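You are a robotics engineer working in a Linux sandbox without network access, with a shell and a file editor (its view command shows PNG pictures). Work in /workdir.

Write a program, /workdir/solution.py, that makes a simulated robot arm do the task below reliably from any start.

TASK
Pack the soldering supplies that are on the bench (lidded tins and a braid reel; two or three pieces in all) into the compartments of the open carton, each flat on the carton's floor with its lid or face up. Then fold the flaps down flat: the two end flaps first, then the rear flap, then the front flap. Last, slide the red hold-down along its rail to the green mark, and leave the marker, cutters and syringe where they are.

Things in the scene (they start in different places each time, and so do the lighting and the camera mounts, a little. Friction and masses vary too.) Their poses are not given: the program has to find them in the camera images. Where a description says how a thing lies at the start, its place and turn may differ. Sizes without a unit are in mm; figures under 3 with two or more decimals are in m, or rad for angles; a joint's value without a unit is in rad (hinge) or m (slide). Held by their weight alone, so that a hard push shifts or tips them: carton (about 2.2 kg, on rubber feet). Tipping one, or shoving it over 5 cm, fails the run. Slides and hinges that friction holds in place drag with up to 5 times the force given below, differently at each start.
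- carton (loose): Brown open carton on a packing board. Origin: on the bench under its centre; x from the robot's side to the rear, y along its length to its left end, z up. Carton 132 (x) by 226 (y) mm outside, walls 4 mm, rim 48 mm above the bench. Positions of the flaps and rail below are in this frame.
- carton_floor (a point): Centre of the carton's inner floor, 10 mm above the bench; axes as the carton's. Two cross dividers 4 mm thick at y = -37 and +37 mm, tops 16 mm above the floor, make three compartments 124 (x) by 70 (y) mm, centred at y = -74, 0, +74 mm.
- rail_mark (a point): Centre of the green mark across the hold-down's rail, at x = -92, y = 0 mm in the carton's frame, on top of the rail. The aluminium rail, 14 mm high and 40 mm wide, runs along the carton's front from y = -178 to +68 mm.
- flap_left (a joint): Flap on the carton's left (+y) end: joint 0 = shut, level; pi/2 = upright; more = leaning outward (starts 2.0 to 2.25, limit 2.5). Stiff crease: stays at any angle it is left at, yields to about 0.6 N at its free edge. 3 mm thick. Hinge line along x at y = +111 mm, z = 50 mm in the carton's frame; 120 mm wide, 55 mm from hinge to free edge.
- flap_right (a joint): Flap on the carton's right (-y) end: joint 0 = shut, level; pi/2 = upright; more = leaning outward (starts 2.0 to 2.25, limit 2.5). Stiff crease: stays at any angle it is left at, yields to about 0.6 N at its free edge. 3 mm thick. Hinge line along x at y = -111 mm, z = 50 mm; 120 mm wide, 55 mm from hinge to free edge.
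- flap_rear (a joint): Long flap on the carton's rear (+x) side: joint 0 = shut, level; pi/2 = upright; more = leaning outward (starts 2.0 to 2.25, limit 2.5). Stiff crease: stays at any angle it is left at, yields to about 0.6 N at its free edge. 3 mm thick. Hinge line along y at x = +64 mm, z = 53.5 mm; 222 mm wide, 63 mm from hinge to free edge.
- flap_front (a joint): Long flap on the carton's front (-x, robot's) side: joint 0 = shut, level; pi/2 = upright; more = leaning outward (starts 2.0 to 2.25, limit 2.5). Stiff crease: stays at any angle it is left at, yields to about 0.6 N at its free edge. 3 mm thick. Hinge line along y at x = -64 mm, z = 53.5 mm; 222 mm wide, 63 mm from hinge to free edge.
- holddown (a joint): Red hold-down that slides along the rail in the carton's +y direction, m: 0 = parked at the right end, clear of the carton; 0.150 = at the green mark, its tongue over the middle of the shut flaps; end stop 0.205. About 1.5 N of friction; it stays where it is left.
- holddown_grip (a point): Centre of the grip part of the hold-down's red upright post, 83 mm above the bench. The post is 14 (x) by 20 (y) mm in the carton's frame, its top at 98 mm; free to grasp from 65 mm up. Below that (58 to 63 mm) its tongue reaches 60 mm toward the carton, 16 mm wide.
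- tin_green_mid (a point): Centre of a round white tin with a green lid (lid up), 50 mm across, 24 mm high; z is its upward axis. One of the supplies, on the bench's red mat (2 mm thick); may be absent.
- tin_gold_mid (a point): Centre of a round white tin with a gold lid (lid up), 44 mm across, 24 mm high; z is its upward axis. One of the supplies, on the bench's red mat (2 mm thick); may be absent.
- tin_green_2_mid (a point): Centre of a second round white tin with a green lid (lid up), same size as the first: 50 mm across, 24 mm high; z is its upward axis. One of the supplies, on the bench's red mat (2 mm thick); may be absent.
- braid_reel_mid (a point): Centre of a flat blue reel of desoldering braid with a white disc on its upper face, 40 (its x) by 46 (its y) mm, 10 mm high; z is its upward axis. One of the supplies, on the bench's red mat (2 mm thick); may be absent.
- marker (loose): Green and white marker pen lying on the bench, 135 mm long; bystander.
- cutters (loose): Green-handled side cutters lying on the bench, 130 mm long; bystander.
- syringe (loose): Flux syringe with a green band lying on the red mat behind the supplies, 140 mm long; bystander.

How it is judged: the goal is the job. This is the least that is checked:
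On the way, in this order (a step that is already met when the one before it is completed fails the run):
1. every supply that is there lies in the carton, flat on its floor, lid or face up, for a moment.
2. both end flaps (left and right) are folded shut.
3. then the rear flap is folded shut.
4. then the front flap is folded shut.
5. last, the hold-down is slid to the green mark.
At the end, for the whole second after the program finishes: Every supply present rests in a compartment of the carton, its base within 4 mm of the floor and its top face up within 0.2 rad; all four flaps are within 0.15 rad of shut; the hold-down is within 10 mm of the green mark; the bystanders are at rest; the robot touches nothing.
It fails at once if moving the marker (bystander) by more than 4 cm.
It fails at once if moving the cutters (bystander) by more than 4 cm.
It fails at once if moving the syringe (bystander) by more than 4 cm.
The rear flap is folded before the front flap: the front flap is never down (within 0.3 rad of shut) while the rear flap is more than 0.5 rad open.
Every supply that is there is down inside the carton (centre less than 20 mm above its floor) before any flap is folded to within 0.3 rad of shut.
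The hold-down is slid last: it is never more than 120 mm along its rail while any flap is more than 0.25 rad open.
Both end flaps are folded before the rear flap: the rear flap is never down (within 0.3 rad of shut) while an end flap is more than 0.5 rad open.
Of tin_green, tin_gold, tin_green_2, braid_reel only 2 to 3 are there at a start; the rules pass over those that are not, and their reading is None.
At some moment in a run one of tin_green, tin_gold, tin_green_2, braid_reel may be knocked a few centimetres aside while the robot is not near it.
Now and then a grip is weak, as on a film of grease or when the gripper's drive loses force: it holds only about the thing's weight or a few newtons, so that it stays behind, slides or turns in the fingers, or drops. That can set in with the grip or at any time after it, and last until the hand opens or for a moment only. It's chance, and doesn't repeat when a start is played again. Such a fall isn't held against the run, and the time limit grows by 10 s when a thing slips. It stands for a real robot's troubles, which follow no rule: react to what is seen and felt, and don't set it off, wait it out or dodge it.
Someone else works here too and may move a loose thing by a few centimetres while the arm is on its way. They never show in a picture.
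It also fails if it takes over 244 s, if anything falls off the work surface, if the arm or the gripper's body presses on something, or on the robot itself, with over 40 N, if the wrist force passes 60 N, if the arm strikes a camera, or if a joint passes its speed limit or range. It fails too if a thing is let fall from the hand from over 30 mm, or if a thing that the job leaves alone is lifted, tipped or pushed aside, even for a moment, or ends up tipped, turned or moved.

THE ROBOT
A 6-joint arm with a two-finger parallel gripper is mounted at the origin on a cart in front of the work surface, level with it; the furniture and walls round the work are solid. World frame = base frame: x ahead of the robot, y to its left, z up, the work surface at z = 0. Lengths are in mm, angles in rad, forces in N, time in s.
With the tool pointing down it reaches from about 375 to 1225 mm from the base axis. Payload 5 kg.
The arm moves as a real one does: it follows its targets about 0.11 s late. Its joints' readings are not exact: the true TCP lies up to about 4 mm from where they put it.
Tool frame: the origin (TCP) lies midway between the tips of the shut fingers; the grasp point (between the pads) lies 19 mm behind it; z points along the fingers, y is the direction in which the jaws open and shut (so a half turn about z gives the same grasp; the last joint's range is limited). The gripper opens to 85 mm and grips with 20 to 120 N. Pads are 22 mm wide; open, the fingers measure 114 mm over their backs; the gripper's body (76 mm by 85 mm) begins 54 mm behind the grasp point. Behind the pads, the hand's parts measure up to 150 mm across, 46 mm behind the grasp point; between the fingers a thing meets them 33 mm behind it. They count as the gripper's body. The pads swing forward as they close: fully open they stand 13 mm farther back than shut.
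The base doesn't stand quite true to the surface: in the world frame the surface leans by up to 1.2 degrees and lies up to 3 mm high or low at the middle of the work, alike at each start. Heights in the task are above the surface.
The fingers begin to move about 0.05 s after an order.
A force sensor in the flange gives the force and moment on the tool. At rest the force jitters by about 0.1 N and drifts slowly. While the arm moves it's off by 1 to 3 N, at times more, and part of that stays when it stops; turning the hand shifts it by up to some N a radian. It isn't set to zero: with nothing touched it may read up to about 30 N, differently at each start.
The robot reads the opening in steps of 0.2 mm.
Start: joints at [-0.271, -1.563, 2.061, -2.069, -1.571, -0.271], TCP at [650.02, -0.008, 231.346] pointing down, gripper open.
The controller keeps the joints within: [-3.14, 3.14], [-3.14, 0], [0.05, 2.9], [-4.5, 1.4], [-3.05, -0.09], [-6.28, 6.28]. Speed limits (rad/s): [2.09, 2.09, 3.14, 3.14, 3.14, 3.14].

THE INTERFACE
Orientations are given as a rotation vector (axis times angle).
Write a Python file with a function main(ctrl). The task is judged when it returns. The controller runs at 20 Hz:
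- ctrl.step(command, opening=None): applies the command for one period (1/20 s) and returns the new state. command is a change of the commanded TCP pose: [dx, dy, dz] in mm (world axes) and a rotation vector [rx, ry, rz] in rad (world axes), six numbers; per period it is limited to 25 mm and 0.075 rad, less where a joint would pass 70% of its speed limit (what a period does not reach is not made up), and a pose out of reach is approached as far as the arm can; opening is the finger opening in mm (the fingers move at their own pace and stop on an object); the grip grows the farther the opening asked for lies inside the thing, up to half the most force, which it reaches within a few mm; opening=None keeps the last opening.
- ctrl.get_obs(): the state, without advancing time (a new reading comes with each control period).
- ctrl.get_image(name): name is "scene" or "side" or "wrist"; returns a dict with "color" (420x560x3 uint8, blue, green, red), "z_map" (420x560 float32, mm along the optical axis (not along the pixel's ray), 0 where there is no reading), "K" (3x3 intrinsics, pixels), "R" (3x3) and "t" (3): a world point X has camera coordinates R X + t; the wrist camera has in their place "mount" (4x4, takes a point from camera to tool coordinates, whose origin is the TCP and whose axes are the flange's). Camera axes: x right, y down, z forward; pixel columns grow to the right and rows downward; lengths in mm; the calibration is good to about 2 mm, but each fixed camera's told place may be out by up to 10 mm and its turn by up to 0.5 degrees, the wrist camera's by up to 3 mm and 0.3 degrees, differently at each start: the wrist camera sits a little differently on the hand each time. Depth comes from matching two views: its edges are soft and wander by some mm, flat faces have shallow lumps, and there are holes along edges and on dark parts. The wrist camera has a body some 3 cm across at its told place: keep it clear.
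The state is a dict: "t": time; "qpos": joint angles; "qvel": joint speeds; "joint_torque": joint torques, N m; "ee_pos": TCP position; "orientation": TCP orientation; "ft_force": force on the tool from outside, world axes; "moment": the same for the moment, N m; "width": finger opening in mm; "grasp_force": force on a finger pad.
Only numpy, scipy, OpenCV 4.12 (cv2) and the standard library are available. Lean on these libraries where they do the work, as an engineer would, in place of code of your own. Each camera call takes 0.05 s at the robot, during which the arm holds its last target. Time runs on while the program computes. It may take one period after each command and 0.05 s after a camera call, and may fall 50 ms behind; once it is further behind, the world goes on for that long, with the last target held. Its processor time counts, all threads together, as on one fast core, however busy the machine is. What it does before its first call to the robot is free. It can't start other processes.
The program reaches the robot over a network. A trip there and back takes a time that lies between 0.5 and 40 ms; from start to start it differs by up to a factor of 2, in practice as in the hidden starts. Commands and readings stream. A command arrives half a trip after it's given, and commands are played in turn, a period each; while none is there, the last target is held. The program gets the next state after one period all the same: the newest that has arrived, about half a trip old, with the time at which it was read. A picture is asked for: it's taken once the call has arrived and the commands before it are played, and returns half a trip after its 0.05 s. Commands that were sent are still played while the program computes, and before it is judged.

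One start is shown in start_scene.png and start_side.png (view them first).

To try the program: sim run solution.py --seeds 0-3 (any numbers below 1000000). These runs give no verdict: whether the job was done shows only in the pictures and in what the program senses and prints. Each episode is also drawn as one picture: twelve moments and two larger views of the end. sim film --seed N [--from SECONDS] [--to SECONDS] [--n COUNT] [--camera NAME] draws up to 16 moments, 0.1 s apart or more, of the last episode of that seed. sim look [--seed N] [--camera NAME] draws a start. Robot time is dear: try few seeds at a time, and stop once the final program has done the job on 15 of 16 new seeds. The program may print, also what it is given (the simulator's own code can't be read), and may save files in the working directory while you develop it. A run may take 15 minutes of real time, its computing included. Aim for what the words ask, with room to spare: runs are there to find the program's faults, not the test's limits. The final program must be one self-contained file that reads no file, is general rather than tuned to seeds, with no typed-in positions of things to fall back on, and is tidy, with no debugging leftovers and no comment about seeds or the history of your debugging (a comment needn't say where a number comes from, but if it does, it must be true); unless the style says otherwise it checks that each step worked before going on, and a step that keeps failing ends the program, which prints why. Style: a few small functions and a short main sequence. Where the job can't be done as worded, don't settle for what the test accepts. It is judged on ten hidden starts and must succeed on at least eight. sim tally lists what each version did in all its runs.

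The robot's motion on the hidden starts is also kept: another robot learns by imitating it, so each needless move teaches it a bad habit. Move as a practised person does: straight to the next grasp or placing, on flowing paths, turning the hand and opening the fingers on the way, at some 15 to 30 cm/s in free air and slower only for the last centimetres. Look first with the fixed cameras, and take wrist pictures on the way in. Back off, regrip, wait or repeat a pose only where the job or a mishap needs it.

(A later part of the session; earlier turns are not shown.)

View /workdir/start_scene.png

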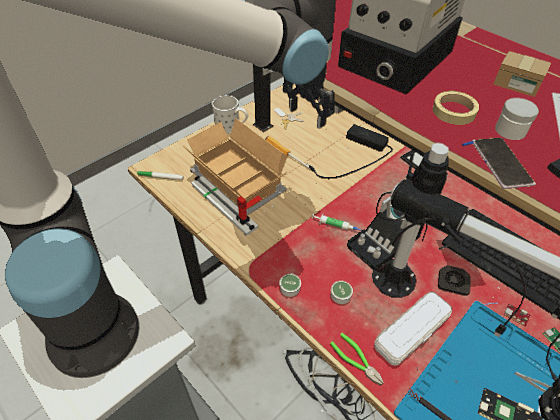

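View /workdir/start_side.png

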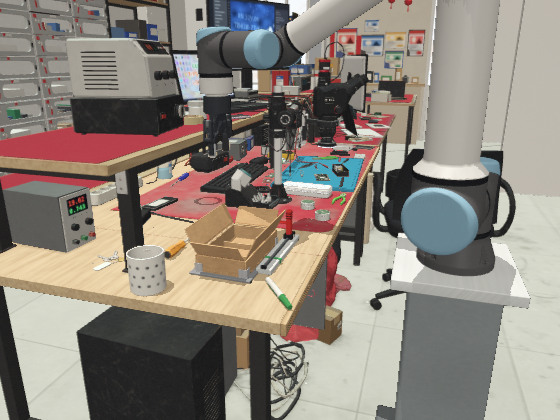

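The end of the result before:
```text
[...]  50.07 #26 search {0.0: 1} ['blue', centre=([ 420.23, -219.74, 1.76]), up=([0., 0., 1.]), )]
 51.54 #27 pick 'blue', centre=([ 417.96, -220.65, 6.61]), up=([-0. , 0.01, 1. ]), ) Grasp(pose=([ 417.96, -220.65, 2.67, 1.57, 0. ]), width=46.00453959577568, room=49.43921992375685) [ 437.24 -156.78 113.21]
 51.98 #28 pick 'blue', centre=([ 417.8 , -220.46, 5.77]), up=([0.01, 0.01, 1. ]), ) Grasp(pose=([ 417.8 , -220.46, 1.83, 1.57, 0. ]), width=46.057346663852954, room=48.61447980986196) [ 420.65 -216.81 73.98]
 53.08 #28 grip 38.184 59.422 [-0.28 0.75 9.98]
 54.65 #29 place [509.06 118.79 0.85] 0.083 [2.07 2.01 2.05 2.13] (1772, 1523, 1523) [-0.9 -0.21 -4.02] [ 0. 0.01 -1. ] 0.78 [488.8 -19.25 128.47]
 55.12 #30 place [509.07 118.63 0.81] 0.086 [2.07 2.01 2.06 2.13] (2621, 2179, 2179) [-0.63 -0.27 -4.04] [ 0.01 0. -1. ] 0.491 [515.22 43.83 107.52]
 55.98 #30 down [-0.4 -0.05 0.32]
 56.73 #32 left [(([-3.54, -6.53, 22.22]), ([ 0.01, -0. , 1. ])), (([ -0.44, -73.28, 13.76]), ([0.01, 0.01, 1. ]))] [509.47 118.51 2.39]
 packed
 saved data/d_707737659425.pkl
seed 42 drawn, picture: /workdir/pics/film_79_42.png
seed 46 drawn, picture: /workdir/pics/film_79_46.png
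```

```bash
cd /workdir && awk 'length>120 && !/log\(/ {print NR": "$0}' work.py; grep -n 'log(' work.py | cut -c1-80; python -m pyflakes work.py 2>/dev/null
```

```text
290:     on_side = np.abs(cylinder_distance(view.points[view.valid], cap - axis * kind.height / 2, axis, kind.width, kind.height)) < 2
451:         on = (np.abs(along) < 45) & (radius > 15) & (radius < flap.length - 8) & (angle > -0.15) & (np.abs(radial) < 0.35)
572:         durations = distance / speed, (distance + swing) / WRIST_SPEED, np.linalg.norm(change[:, 3:] / TURN_RATES, axis=1)
765:     if robot.move([shifted(backed_off(start, 15), 20 * UP)], BRISK, fails_early) or robot.move([toward], FAST, fails_early):
810:     if robot.move([over_floor(10)], NEAR, has_slid) or robot.move([over_floor(2.5)], 50, has_slid) or robot.settle(1.5, has_slid):
833:     places = product(NEAREST_REACH + np.array([15, 35, 55]), carton.origin[1] - np.array([360, 330, 390, 300, 270]), [0])
969:         robot.move([carton.pose([-60, -70, CLEAR], JAWS_ALONG), carton.pose([RAIL_X, POST_PARKED_Y, CLEAR], JAWS_ALONG)], FAST)
68:def log(*a): pass  # DEV
309:        log("tin fit", colour, centre, axis, share, len(patch), base, view.s
724:        log("pick", supply, grasp, view.tcp)
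747:    log("grip", robot.state["width"], robot.state["grasp_force"], robot.forc
802:        log("place", carton.origin, carton.yaw, np.array(list(carton.angles.
812:    log("down", robot.force())
821:    log("left", [(carton.local(s.centre), s.up) for s in find_supplies(view)
845:    log("turn", held, lean, tilt, pose)
867:        log("search", dict(packed), loose)
944:    log("fold", name, carton.origin, carton.yaw, np.array(list(carton.angles
950:    log("pressed", robot.pose()[2] - flat[2], robot.force())
956:    log("angle", name, angle, carton.origin, carton.yaw, carton.dbg)
971:    log("rail", carton.local(post), carton.local(mark))
983:            log("rail", carton.local(post), carton.local(mark), robot.state[
```

```bash
cd /workdir && python - <<'E'
s=open('work.py').read()
def rep(a,b):
    global s
    assert s.count(a)==1,a
    s=s.replace(a,b)
rep('''    on_side = np.abs(cylinder_distance(view.points[view.valid], cap - axis * kind.height / 2, axis, kind.width, kind.height)) < 2
''','''    centre = cap - axis * kind.height / 2
    on_side = np.abs(cylinder_distance(view.points[view.valid], centre, axis, kind.width, kind.height)) < 2
''')
rep('''        on = (np.abs(along) < 45) & (radius > 15) & (radius < flap.length - 8) & (angle > -0.15) & (np.abs(radial) < 0.35)
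''','''        on = (np.abs(along) < 45) & (radius > 15) & (radius < flap.length - 8)
        on &= (angle > -0.15) & (np.abs(radial) < 0.35)
''')
rep('''        durations = distance / speed, (distance + swing) / WRIST_SPEED, np.linalg.norm(change[:, 3:] / TURN_RATES, axis=1)
        times = np.r_[0, np.cumsum(np.max(durations, axis=0))]
''','''        turning = np.linalg.norm(change[:, 3:] / TURN_RATES, axis=1)
        times = np.r_[0, np.cumsum(np.max([distance / speed, (distance + swing) / WRIST_SPEED, turning], axis=0))]
''')
rep('''    if robot.move([shifted(backed_off(start, 15), 20 * UP)], BRISK, fails_early) or robot.move([toward], FAST, fails_early):
''','''    free = shifted(backed_off(start, 15), 20 * UP)
    if robot.move([free], BRISK, fails_early) or robot.move([toward], FAST, fails_early):
''')
rep('''    if robot.move([over_floor(10)], NEAR, has_slid) or robot.move([over_floor(2.5)], 50, has_slid) or robot.settle(1.5, has_slid):
''','''    if (robot.move([over_floor(10)], NEAR, has_slid) or robot.move([over_floor(2.5)], 50, has_slid)
            or robot.settle(1.5, has_slid)):
''')
rep('''    places = product(NEAREST_REACH + np.array([15, 35, 55]), carton.origin[1] - np.array([360, 330, 390, 300, 270]), [0])
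    return max(map(np.array, places), key=merit)
''','''    xs, ys = NEAREST_REACH + np.array([15, 35, 55]), carton.origin[1] - np.array([360, 330, 390, 300, 270])
    return max((np.array([x, y, 0]) for x, y in product(xs, ys)), key=merit)
''')
rep('''        robot.move([carton.pose([-60, -70, CLEAR], JAWS_ALONG), carton.pose([RAIL_X, POST_PARKED_Y, CLEAR], JAWS_ALONG)], FAST)
''','''        robot.move([carton.pose([x, y, CLEAR], JAWS_ALONG) for x, y in ((-60, -70), (RAIL_X, POST_PARKED_Y))], FAST)
''')
open('work.py','w').write(s)
E
cat > mk.py <<'E'
import re
L=[l for l in open('work.py') if '# DEV' not in l and not re.match(r'\s*log\(',l)]
s=re.sub(r'\n{4,}','\n\n\n',''.join(L))
compile(s,'solution.py','exec');open('solution.py','w').write(s)
E
python mk.py; grep -n -i -E 'dbg|log\(|seed|debug' solution.py; awk 'length>120' solution.py; wc -l solution.py; sed -n 1,80p solution.py; sim run solution.py --seeds 100-103
```

```text
991 solution.py
"""Pack the soldering supplies into the carton, fold its flaps and slide the hold-down over them.

Lengths are in mm, angles in rad. Planning is done in the bench frame: the world frame levelled
to the work surface. A hand pose is (x, y, z, yaw, lean): yaw is the heading of the hand's camera
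side, and lean tilts the hand toward that side.
"""
from collections import Counter, deque, namedtuple
from itertools import product

import cv2
import numpy as np
from scipy import ndimage
from scipy.cluster.hierarchy import fclusterdata
from scipy.optimize import least_squares
from scipy.spatial.transform import Rotation

cv2.setNumThreads(1)
UP = np.array([0.0, 0.0, 1.0])

# The carton, in its own frame. The flaps are listed in folding order.
Flap = namedtuple("Flap", "hinge inward length width")
FLAPS = {
    "right": Flap(np.array([0, -111, 50.0]), np.array([0, 1.0, 0]), 55, 120),
    "left": Flap(np.array([0, 111, 50.0]), np.array([0, -1.0, 0]), 55, 120),
    "rear": Flap(np.array([64, 0, 53.5]), np.array([-1.0, 0, 0]), 63, 222),
    "front": Flap(np.array([-64, 0, 53.5]), np.array([1.0, 0, 0]), 63, 222),
}
FLAP_THICKNESS = 3.0
FLOOR, DIVIDER_TOP = 10.0, 26.0
COMPARTMENTS = (74.0, 0.0, -74.0)
RAIL_X, RAIL_TOP = -92.0, 14.0
POST_PARKED_Y, POST_TOP, POST_WIDTH = -150.0, 98.0, 20.0

# The supplies: size, width of the coloured top face, and the fingertips' height over the base.
Kind = namedtuple("Kind", "width height face grip")
KINDS = {"green": Kind(50, 24, 40, 6), "gold": Kind(44, 24, 33, 6), "blue": Kind(46, 10, 43, 3.7)}
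REEL = "blue"
Supply = namedtuple("Supply", "colour centre up yaw")
Grasp = namedtuple("Grasp", "pose width room")

# Lower and upper corners of boxes in hue, saturation and brightness.
COLOURS = {
    "green": [((34, 28, 30), (90, 255, 255)), ((21, 36, 30), (34, 85, 125))],    # olive in warm shade
    "bright green": [((34, 28, 30), (90, 255, 255))],
    "gold": [((20, 108, 40), (32, 255, 255))],
    "blue": [((104, 60, 30), (130, 255, 255))],
    "brown": [((8, 50, 25), (26, 255, 255))],
    "red": [((0, 150, 30), (6, 255, 255)), ((172, 150, 30), (180, 255, 255))],
    "pale": [((0, 0, 55), (180, 60, 255))],
}

# The hand and its motion.
PAD_HALF = 11.0
CAMERA = np.array([82.0, 0.0, -142.0])    # in the tool's frame
SLACK = 16.0                              # extra opening on the way to a grasp
JAWS_ACROSS, JAWS_ALONG = np.pi / 2, np.pi    # yaws in the carton's frame
PERIOD = 0.05
FAST, BRISK, NEAR, CREEP = 260.0, 180.0, 130.0, 7.0    # mm/s
TURN_RATES = np.array([1.3, 0.8])         # rad/s in yaw and lean
WRIST, WRIST_SPEED = 290.0, 330.0         # the wrist's distance behind the TCP, and its top speed
CLEAR = 128.0                             # fingertip height that passes over the open flaps
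TURN_OVER = (0.9, -1.1)                   # leans for gripping and releasing an upside-down supply
BUMP, WEAK = 35.0, 20.0                   # N: an unplanned contact, a failing grip
NEAREST_REACH, WORK_RADIUS = 400.0, 750.0
TRIES = 4


class Failure(Exception):
    """The job cannot be completed."""


class Mishap(Exception):
    """Something went wrong that another try at the same step may put right."""


class Lost(Exception):
    """A supply is not where it should be and has to be looked for."""


# ---------------------------------------------------------------- geometry
seed 100: ran (33.09 s)
  peaks (forces smoothed over 0.04 s; joint_speed as a share of its limit): {'wrist_N': 19.04, 'joint_speed': 0.51}; upsets: ['tin_green_2 knocked at 7.9 s']
  printed:
    done
seed 101: ran (34.69 s)
  peaks (forces smoothed over 0.04 s; joint_speed as a share of its limit): {'wrist_N': 19.66, 'joint_speed': 0.49}; upsets: ['tin_gold knocked at 30.1 s']
  printed:
    done
seed 102: ran (33.46 s)
  peaks (forces smoothed over 0.04 s; joint_speed as a share of its limit): {'wrist_N': 22.26, 'joint_speed': 0.49}; upsets: ['tin_green was moved 26 mm at 1.8 s', 'tin_green_2 knocked at 9.4 s']
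  printed:
    done
seed 103: ran (34.43 s)
  peaks (forces smoothed over 0.04 s; joint_speed as a share of its limit): {'wrist_N': 20.95, 'joint_speed': 0.5}; upsets: ['carton was moved 18 mm at 0.8 s']
  printed:
    done
seed 100 drawn, picture: /workdir/pics/film_83_100.png
seed 101 drawn, picture: /workdir/pics/film_83_101.png
seed 102 drawn, picture: /workdir/pics/film_83_102.png
seed 103 drawn, picture: /workdir/pics/film_83_103.png
4 run
```

```bash
cd /workdir && cat > ends.py <<'E'
import cv2,numpy as np,glob,sys
rows=[]
for s in sys.argv[1:]:
    f=sorted(glob.glob(f'pics/film_*_{s}.png'),key=lambda n:int(n.split('_')[1]))[-1];im=cv2.imread(f)
    crop=lambda r,c:cv2.resize(im[r*225+40:r*225+215,c*300+70:c*300+250],(370,360),interpolation=cv2.INTER_CUBIC)
    row=np.hstack([crop(0,0),crop(1,2),crop(2,3),cv2.resize(im[675:,:600],(480,360)),cv2.resize(im[825:1050,750:1050],(480,360))])
    cv2.putText(row,s,(5,28),0,1,(255,0,255),2);rows.append(row)
cv2.imwrite('b.png',np.vstack(rows))
E
python ends.py 100 101 102 103
```

View /workdir/b.png

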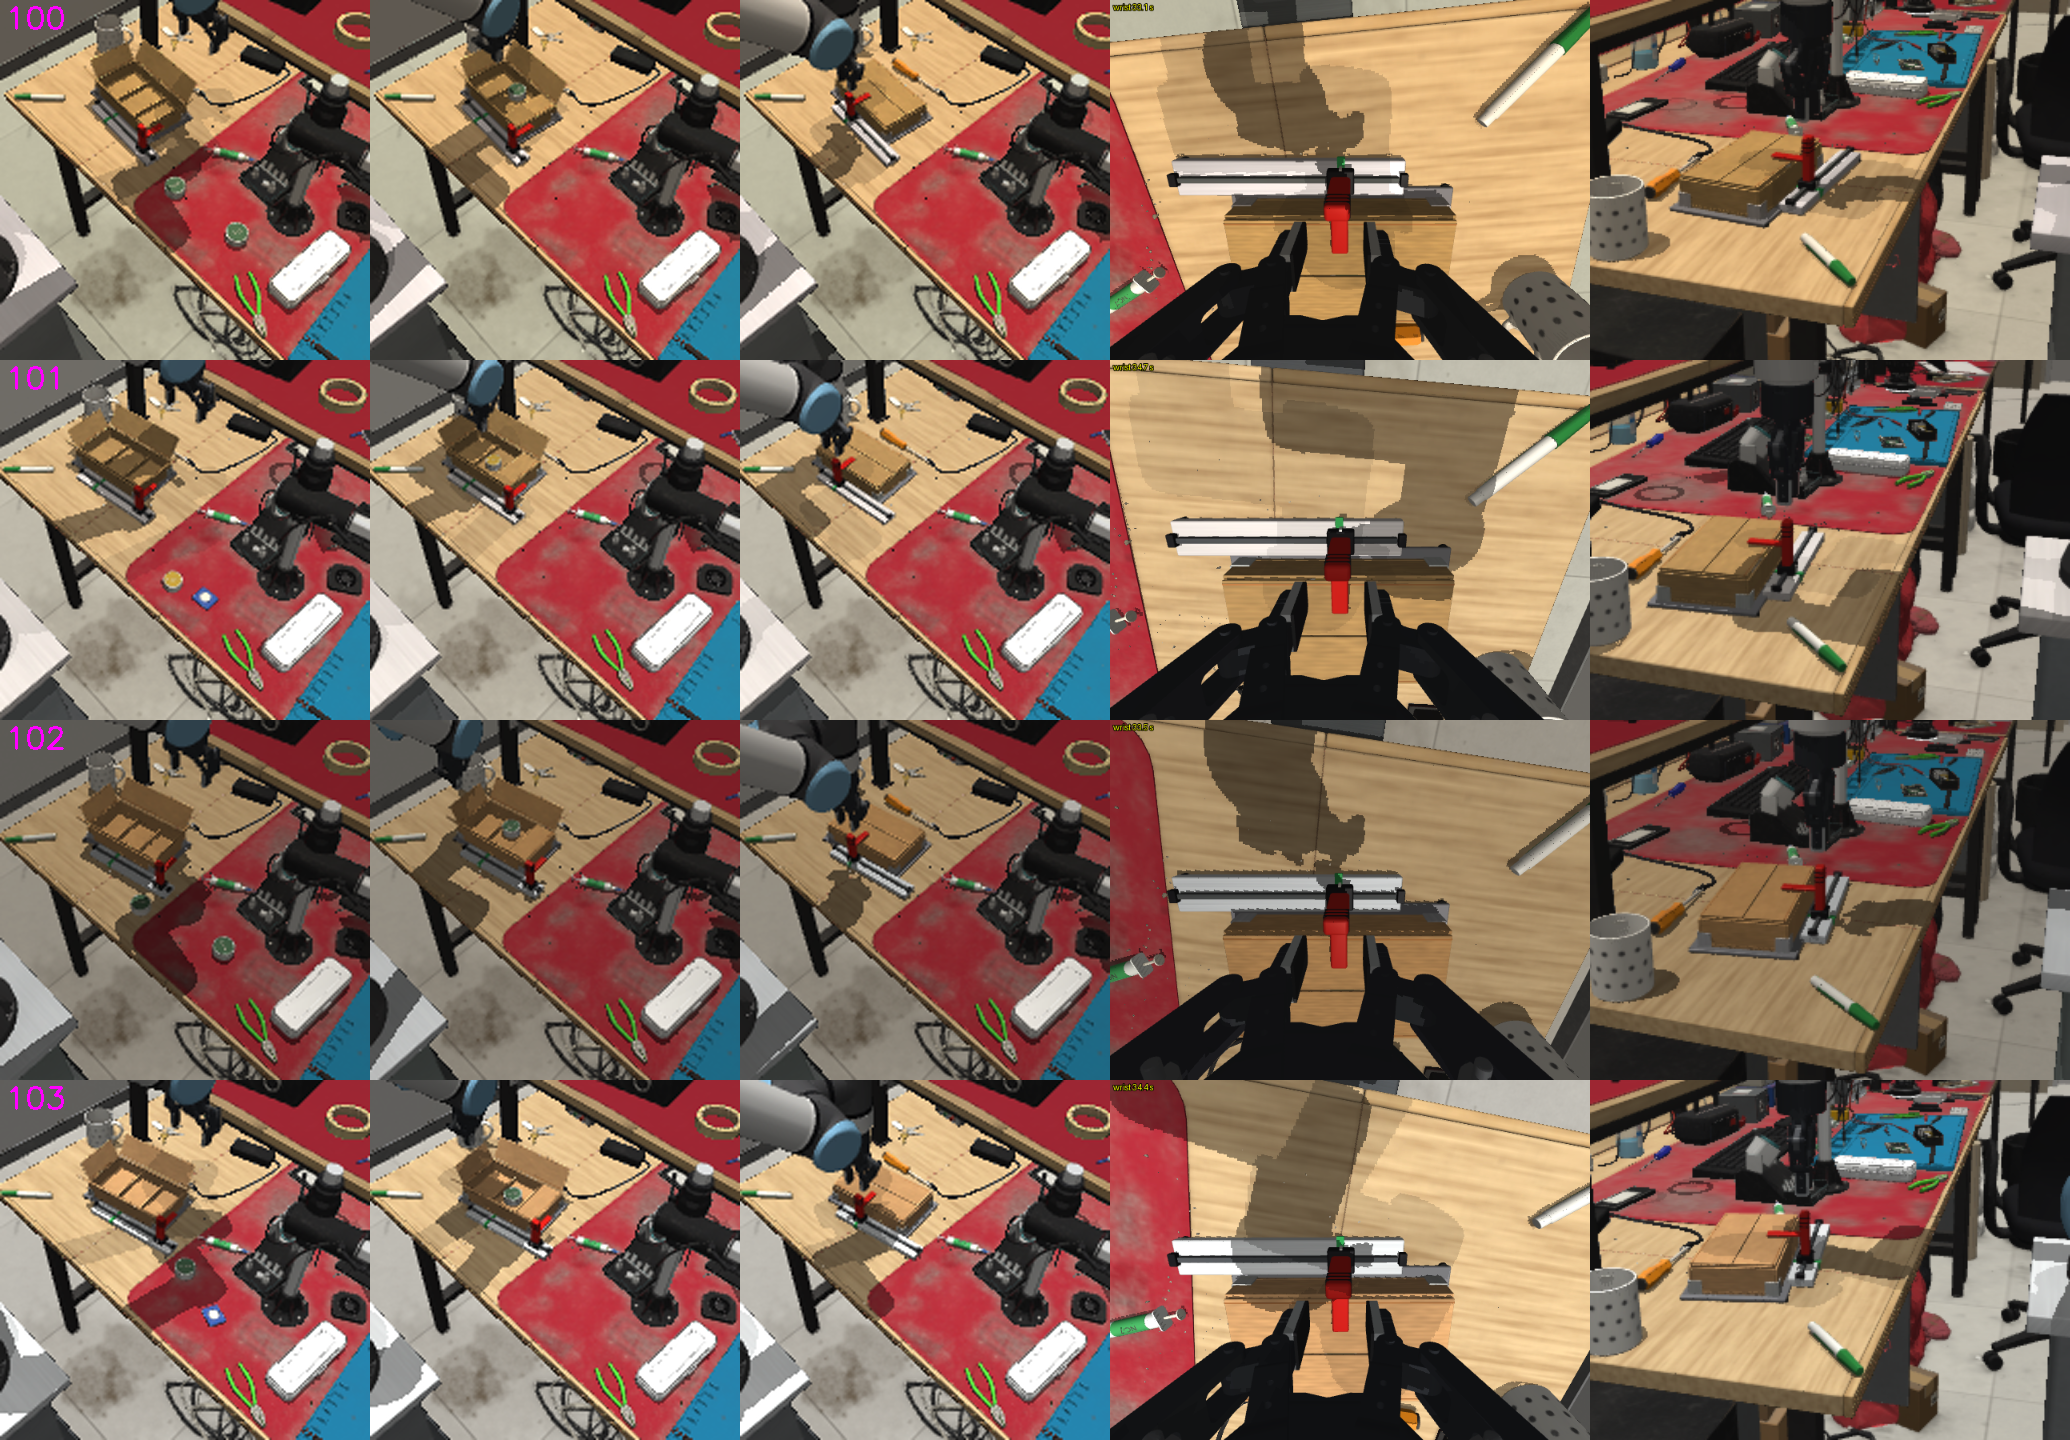

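```bash
cd /workdir && sim run solution.py --seeds 104-109 | grep -v drawn; python ends.py 104 105 106 107 108 109
```

View /workdir/b.png

```text
seed 104: ran (33.77 s)
  peaks (forces smoothed over 0.04 s; joint_speed as a share of its limit): {'wrist_N': 20.79, 'joint_speed': 0.52}; upsets: ['tin_green_2 knocked at 29.2 s']
  printed:
    done
seed 105: ran (44.79 s, 0.08 s of it while the program computed)
  peaks (forces smoothed over 0.04 s; joint_speed as a share of its limit): {'wrist_N': 21.85, 'joint_speed': 0.51}; upsets: ['tin_green was moved 29 mm at 1.9 s', 'tin_green_2 knocked at 26.0 s']
  printed:
    the grip is too weak to lift the supply; looking again
    done
seed 106: ran (41.48 s)
  peaks (forces smoothed over 0.04 s; joint_speed as a share of its limit): {'wrist_N': 21.87, 'joint_speed': 0.46}
  printed:
    done
seed 107: ran (41.79 s)
  peaks (forces smoothed over 0.04 s; joint_speed as a share of its limit): {'wrist_N': 18.5, 'joint_speed': 0.5}
  printed:
    done
seed 108: ran (41.45 s)
  peaks (forces smoothed over 0.04 s; joint_speed as a share of its limit): {'wrist_N': 21.02, 'joint_speed': 0.5}; upsets: ['tin_green was moved 27 mm at 1.7 s']
  printed:
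    done
seed 109: ran (33.53 s)
  peaks (forces smoothed over 0.04 s; joint_speed as a share of its limit): {'wrist_N': 19.46, 'joint_speed': 0.53}
  printed:
    done
6 run
```

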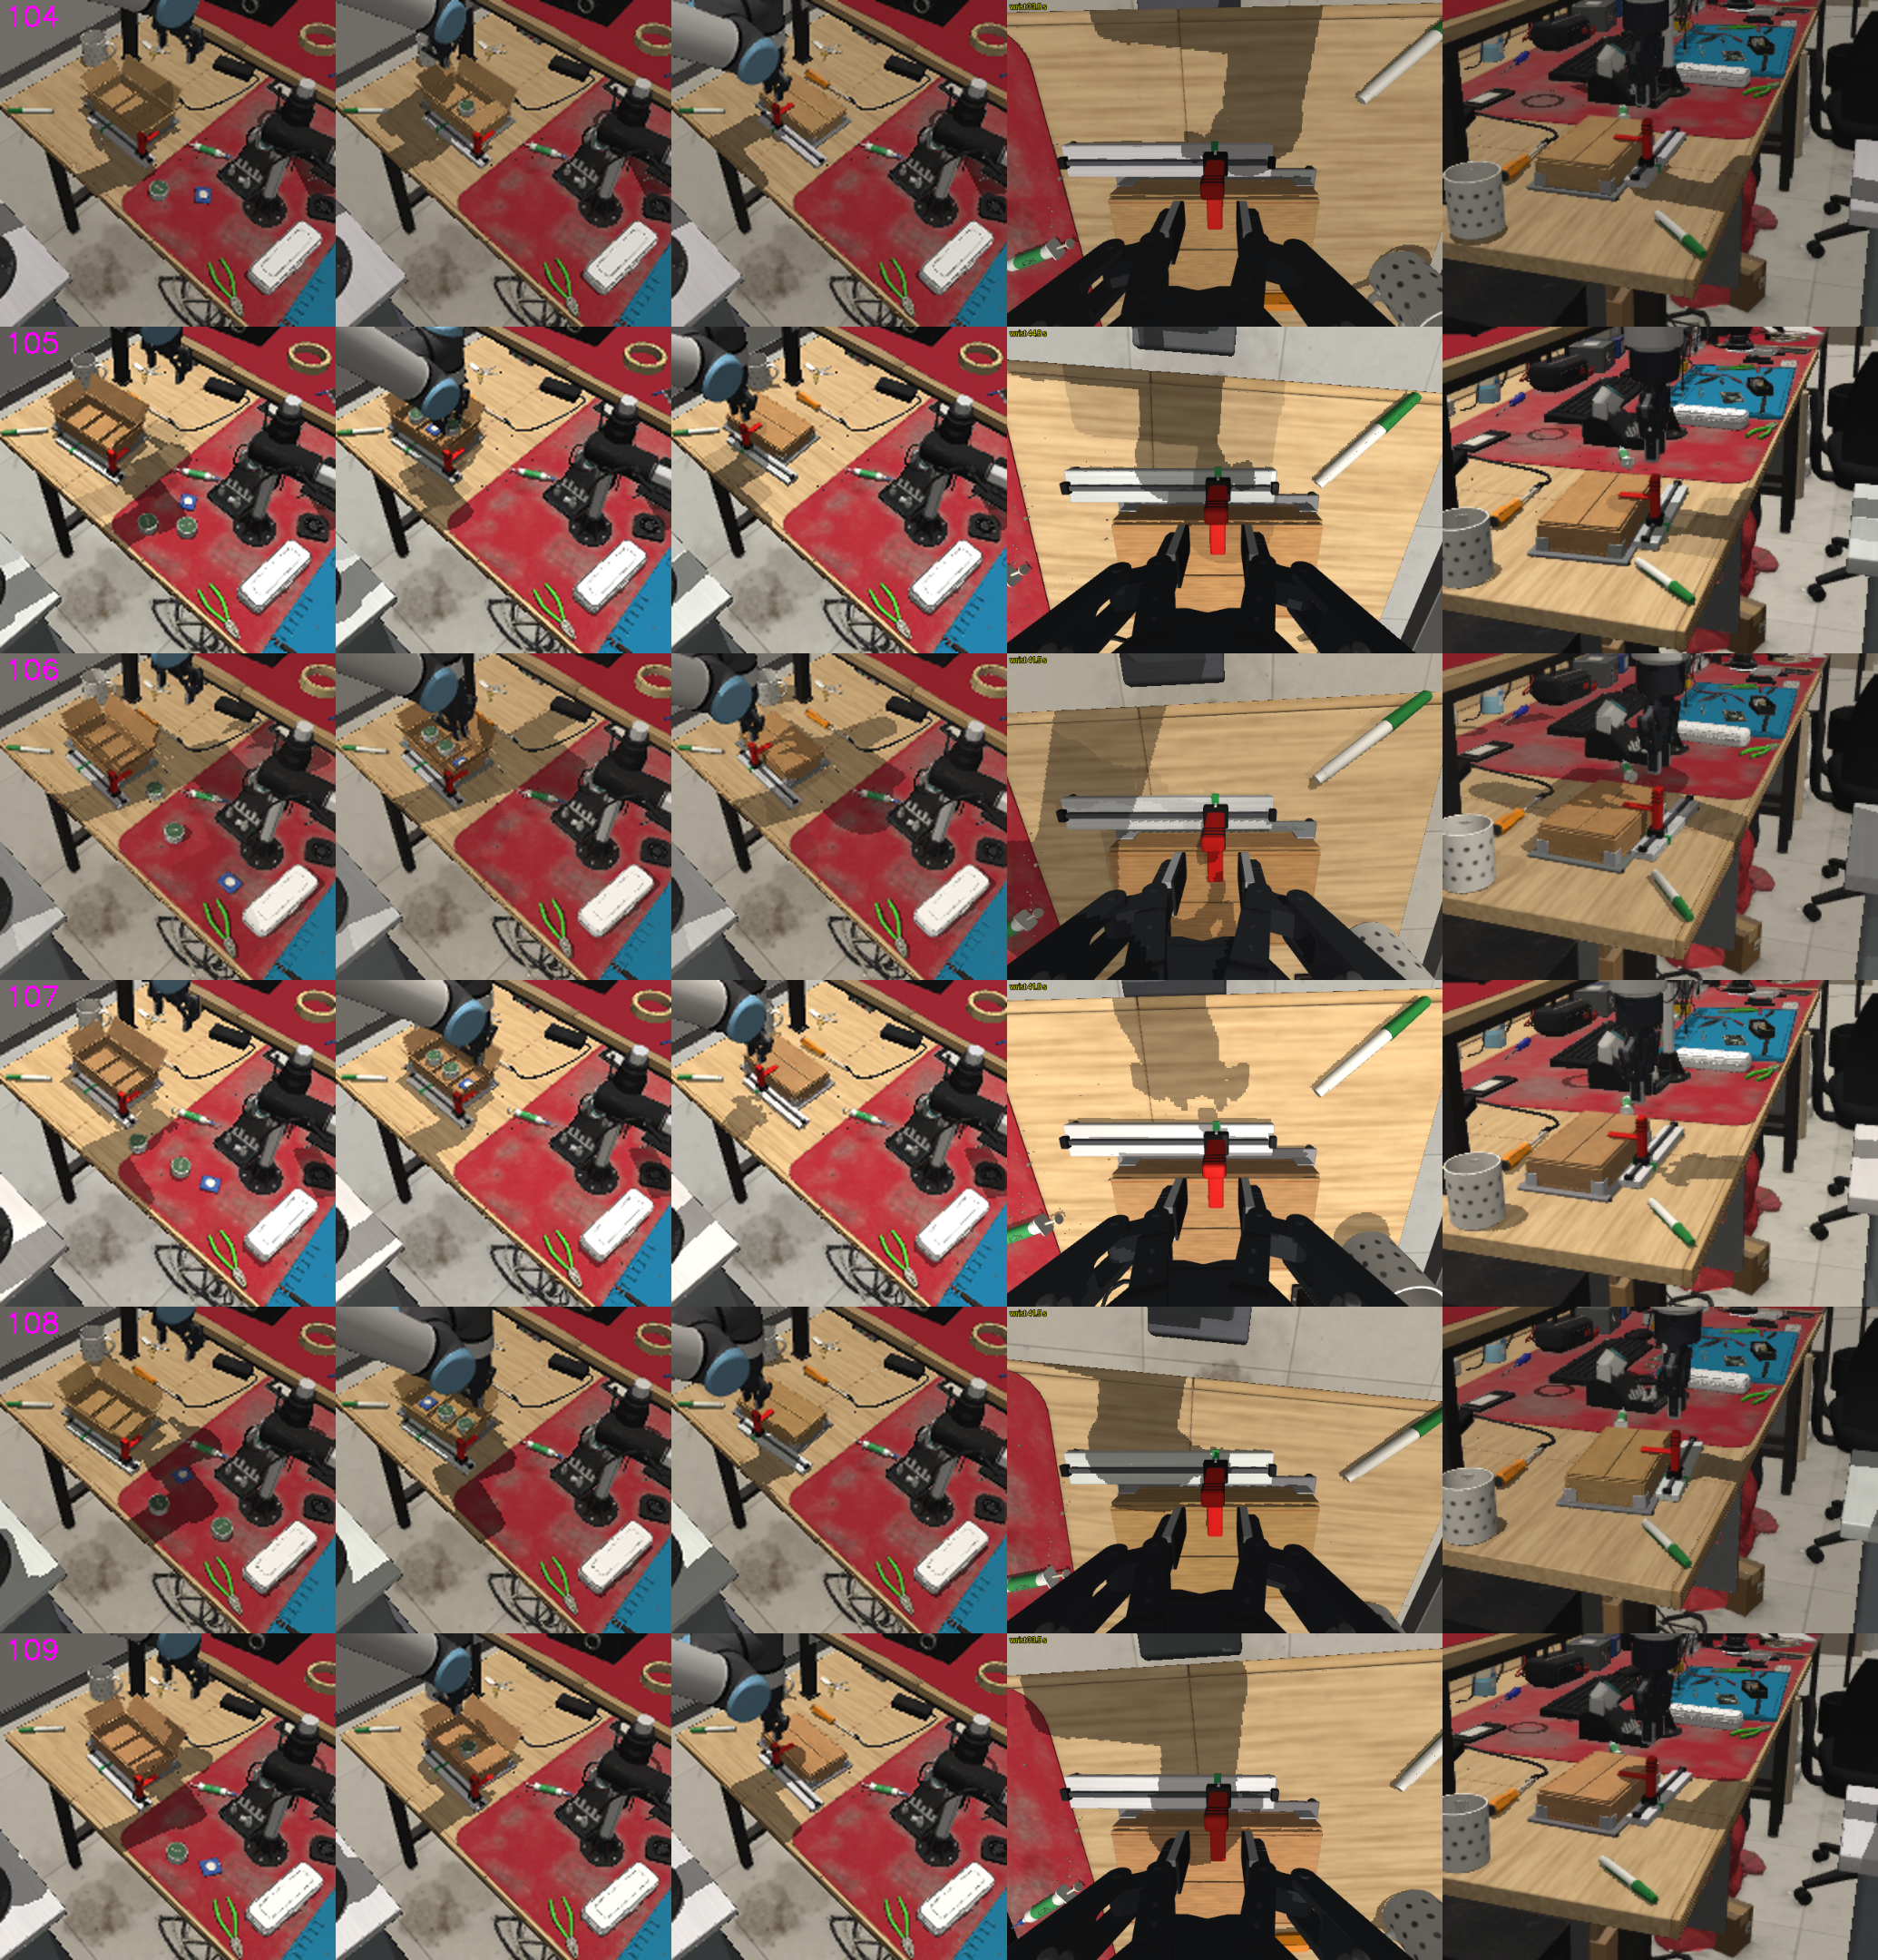

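```bash
cd /workdir && sim run solution.py --seeds 110-115 | grep -v drawn; python ends.py 110 111 112 113 114 115; sim tally | tail -6
```

View /workdir/b.png

```text
seed 110: ran (35.08 s)
  peaks (forces smoothed over 0.04 s; joint_speed as a share of its limit): {'wrist_N': 20.98, 'joint_speed': 0.48}
  printed:
    done
seed 111: ran (35.08 s)
  peaks (forces smoothed over 0.04 s; joint_speed as a share of its limit): {'wrist_N': 24.06, 'joint_speed': 0.5}; upsets: ['tin_green knocked at 11.2 s']
  printed:
    done
seed 112: ran (32.17 s)
  peaks (forces smoothed over 0.04 s; joint_speed as a share of its limit): {'wrist_N': 24.1, 'joint_speed': 0.48}
  printed:
    done
seed 113: ran (41.98 s)
  peaks (forces smoothed over 0.04 s; joint_speed as a share of its limit): {'wrist_N': 21.09, 'joint_speed': 0.51}
  printed:
    done
seed 114: ran (34.23 s, 0.07 s of it while the program computed)
  peaks (forces smoothed over 0.04 s; joint_speed as a share of its limit): {'wrist_N': 18.49, 'joint_speed': 0.49}; upsets: ['tin_green knocked at 7.7 s']
  printed:
    the green supply is not where it was seen; looking again
    done
seed 115: ran (41.47 s)
  peaks (forces smoothed over 0.04 s; joint_speed as a share of its limit): {'wrist_N': 19.52, 'joint_speed': 0.48}; upsets: ['tin_gold knocked at 37.0 s']
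  printed:
    done
6 run
version 7, dev3.py: 8 runs, on seeds 40-47; peak wrist force 61 N, highest fall 74 mm, largest shift of a thing to be left alone 0 mm
version 8, dev3.py: 16 runs, on seeds 40-52; peak wrist force 31 N, highest fall 98 mm, largest shift of a thing to be left alone 3 mm
version 9, dev4.py: 3 runs, on seeds 46-47,49; peak wrist force 54 N, highest fall 36 mm, largest shift of a thing to be left alone 0 mm
version 10, dev.py: 3 runs, on seeds 50-52; peak wrist force 23 N, highest fall 1 mm, largest shift of a thing to be left alone 0 mm
version 11, dev4.py: 4 runs, on seeds 42,46,49; peak wrist force 15 N, highest fall 29 mm, largest shift of a thing to be left alone 0 mm
version 12, solution.py as it stands: 16 runs, on seeds 100-115; peak wrist force 24 N, highest fall 2 mm, largest shift of a thing to be left alone 0 mm
```

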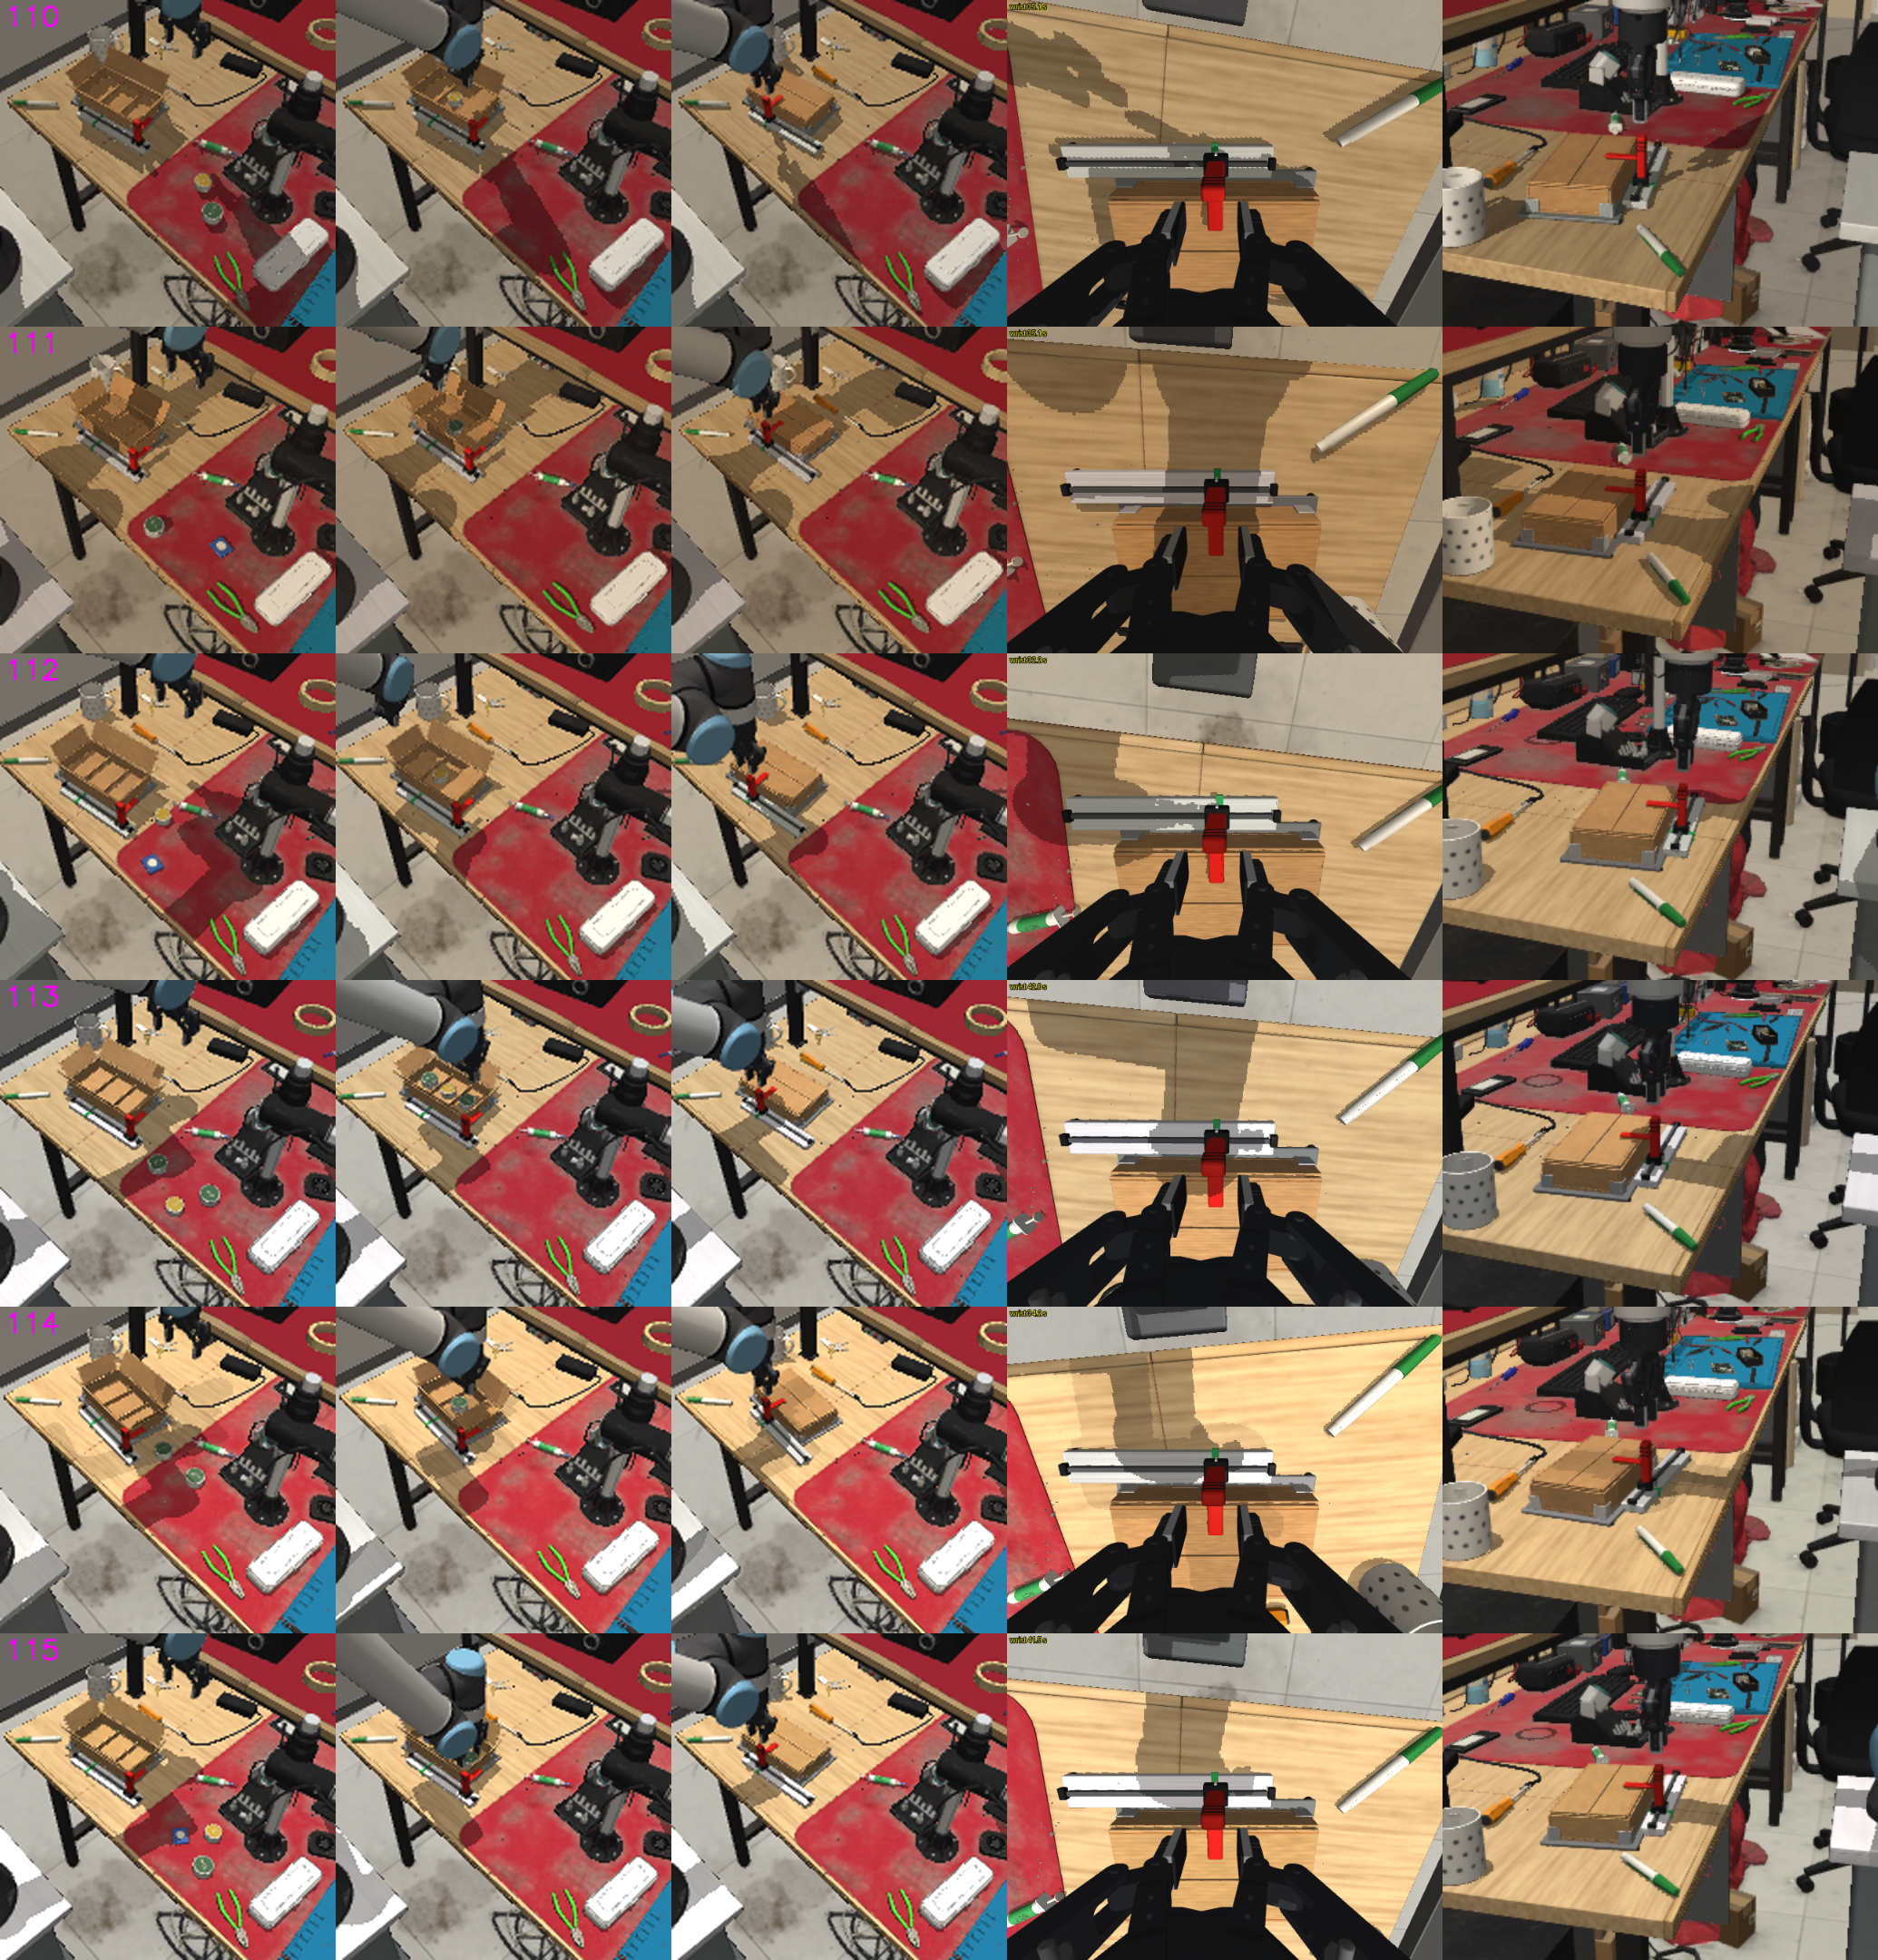

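```bash
cd /workdir && sim film --seed 114 --from 6 --to 16 --n 16 --camera wrist
```

```text
picture: /workdir/pics/part_1_114.png
```

View /workdir/pics/part_1_114.png

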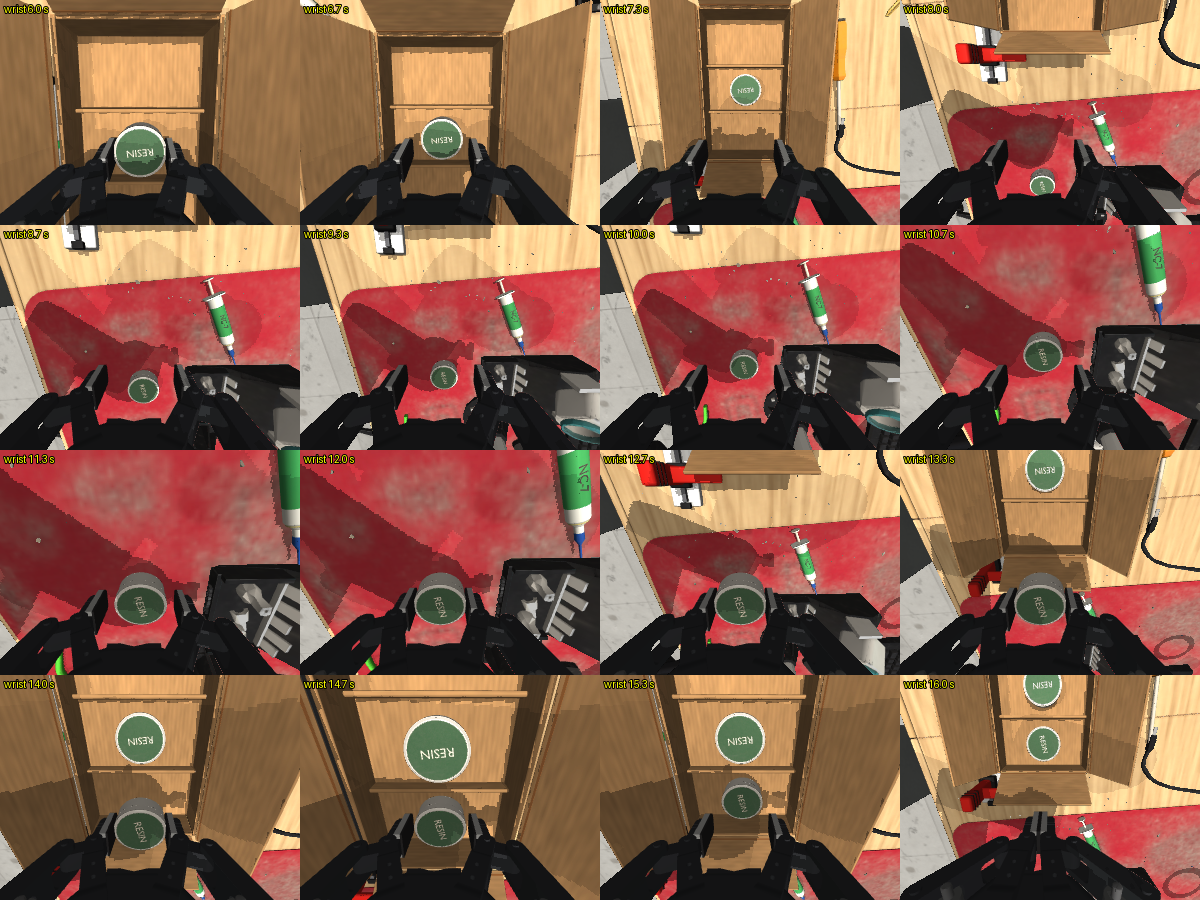

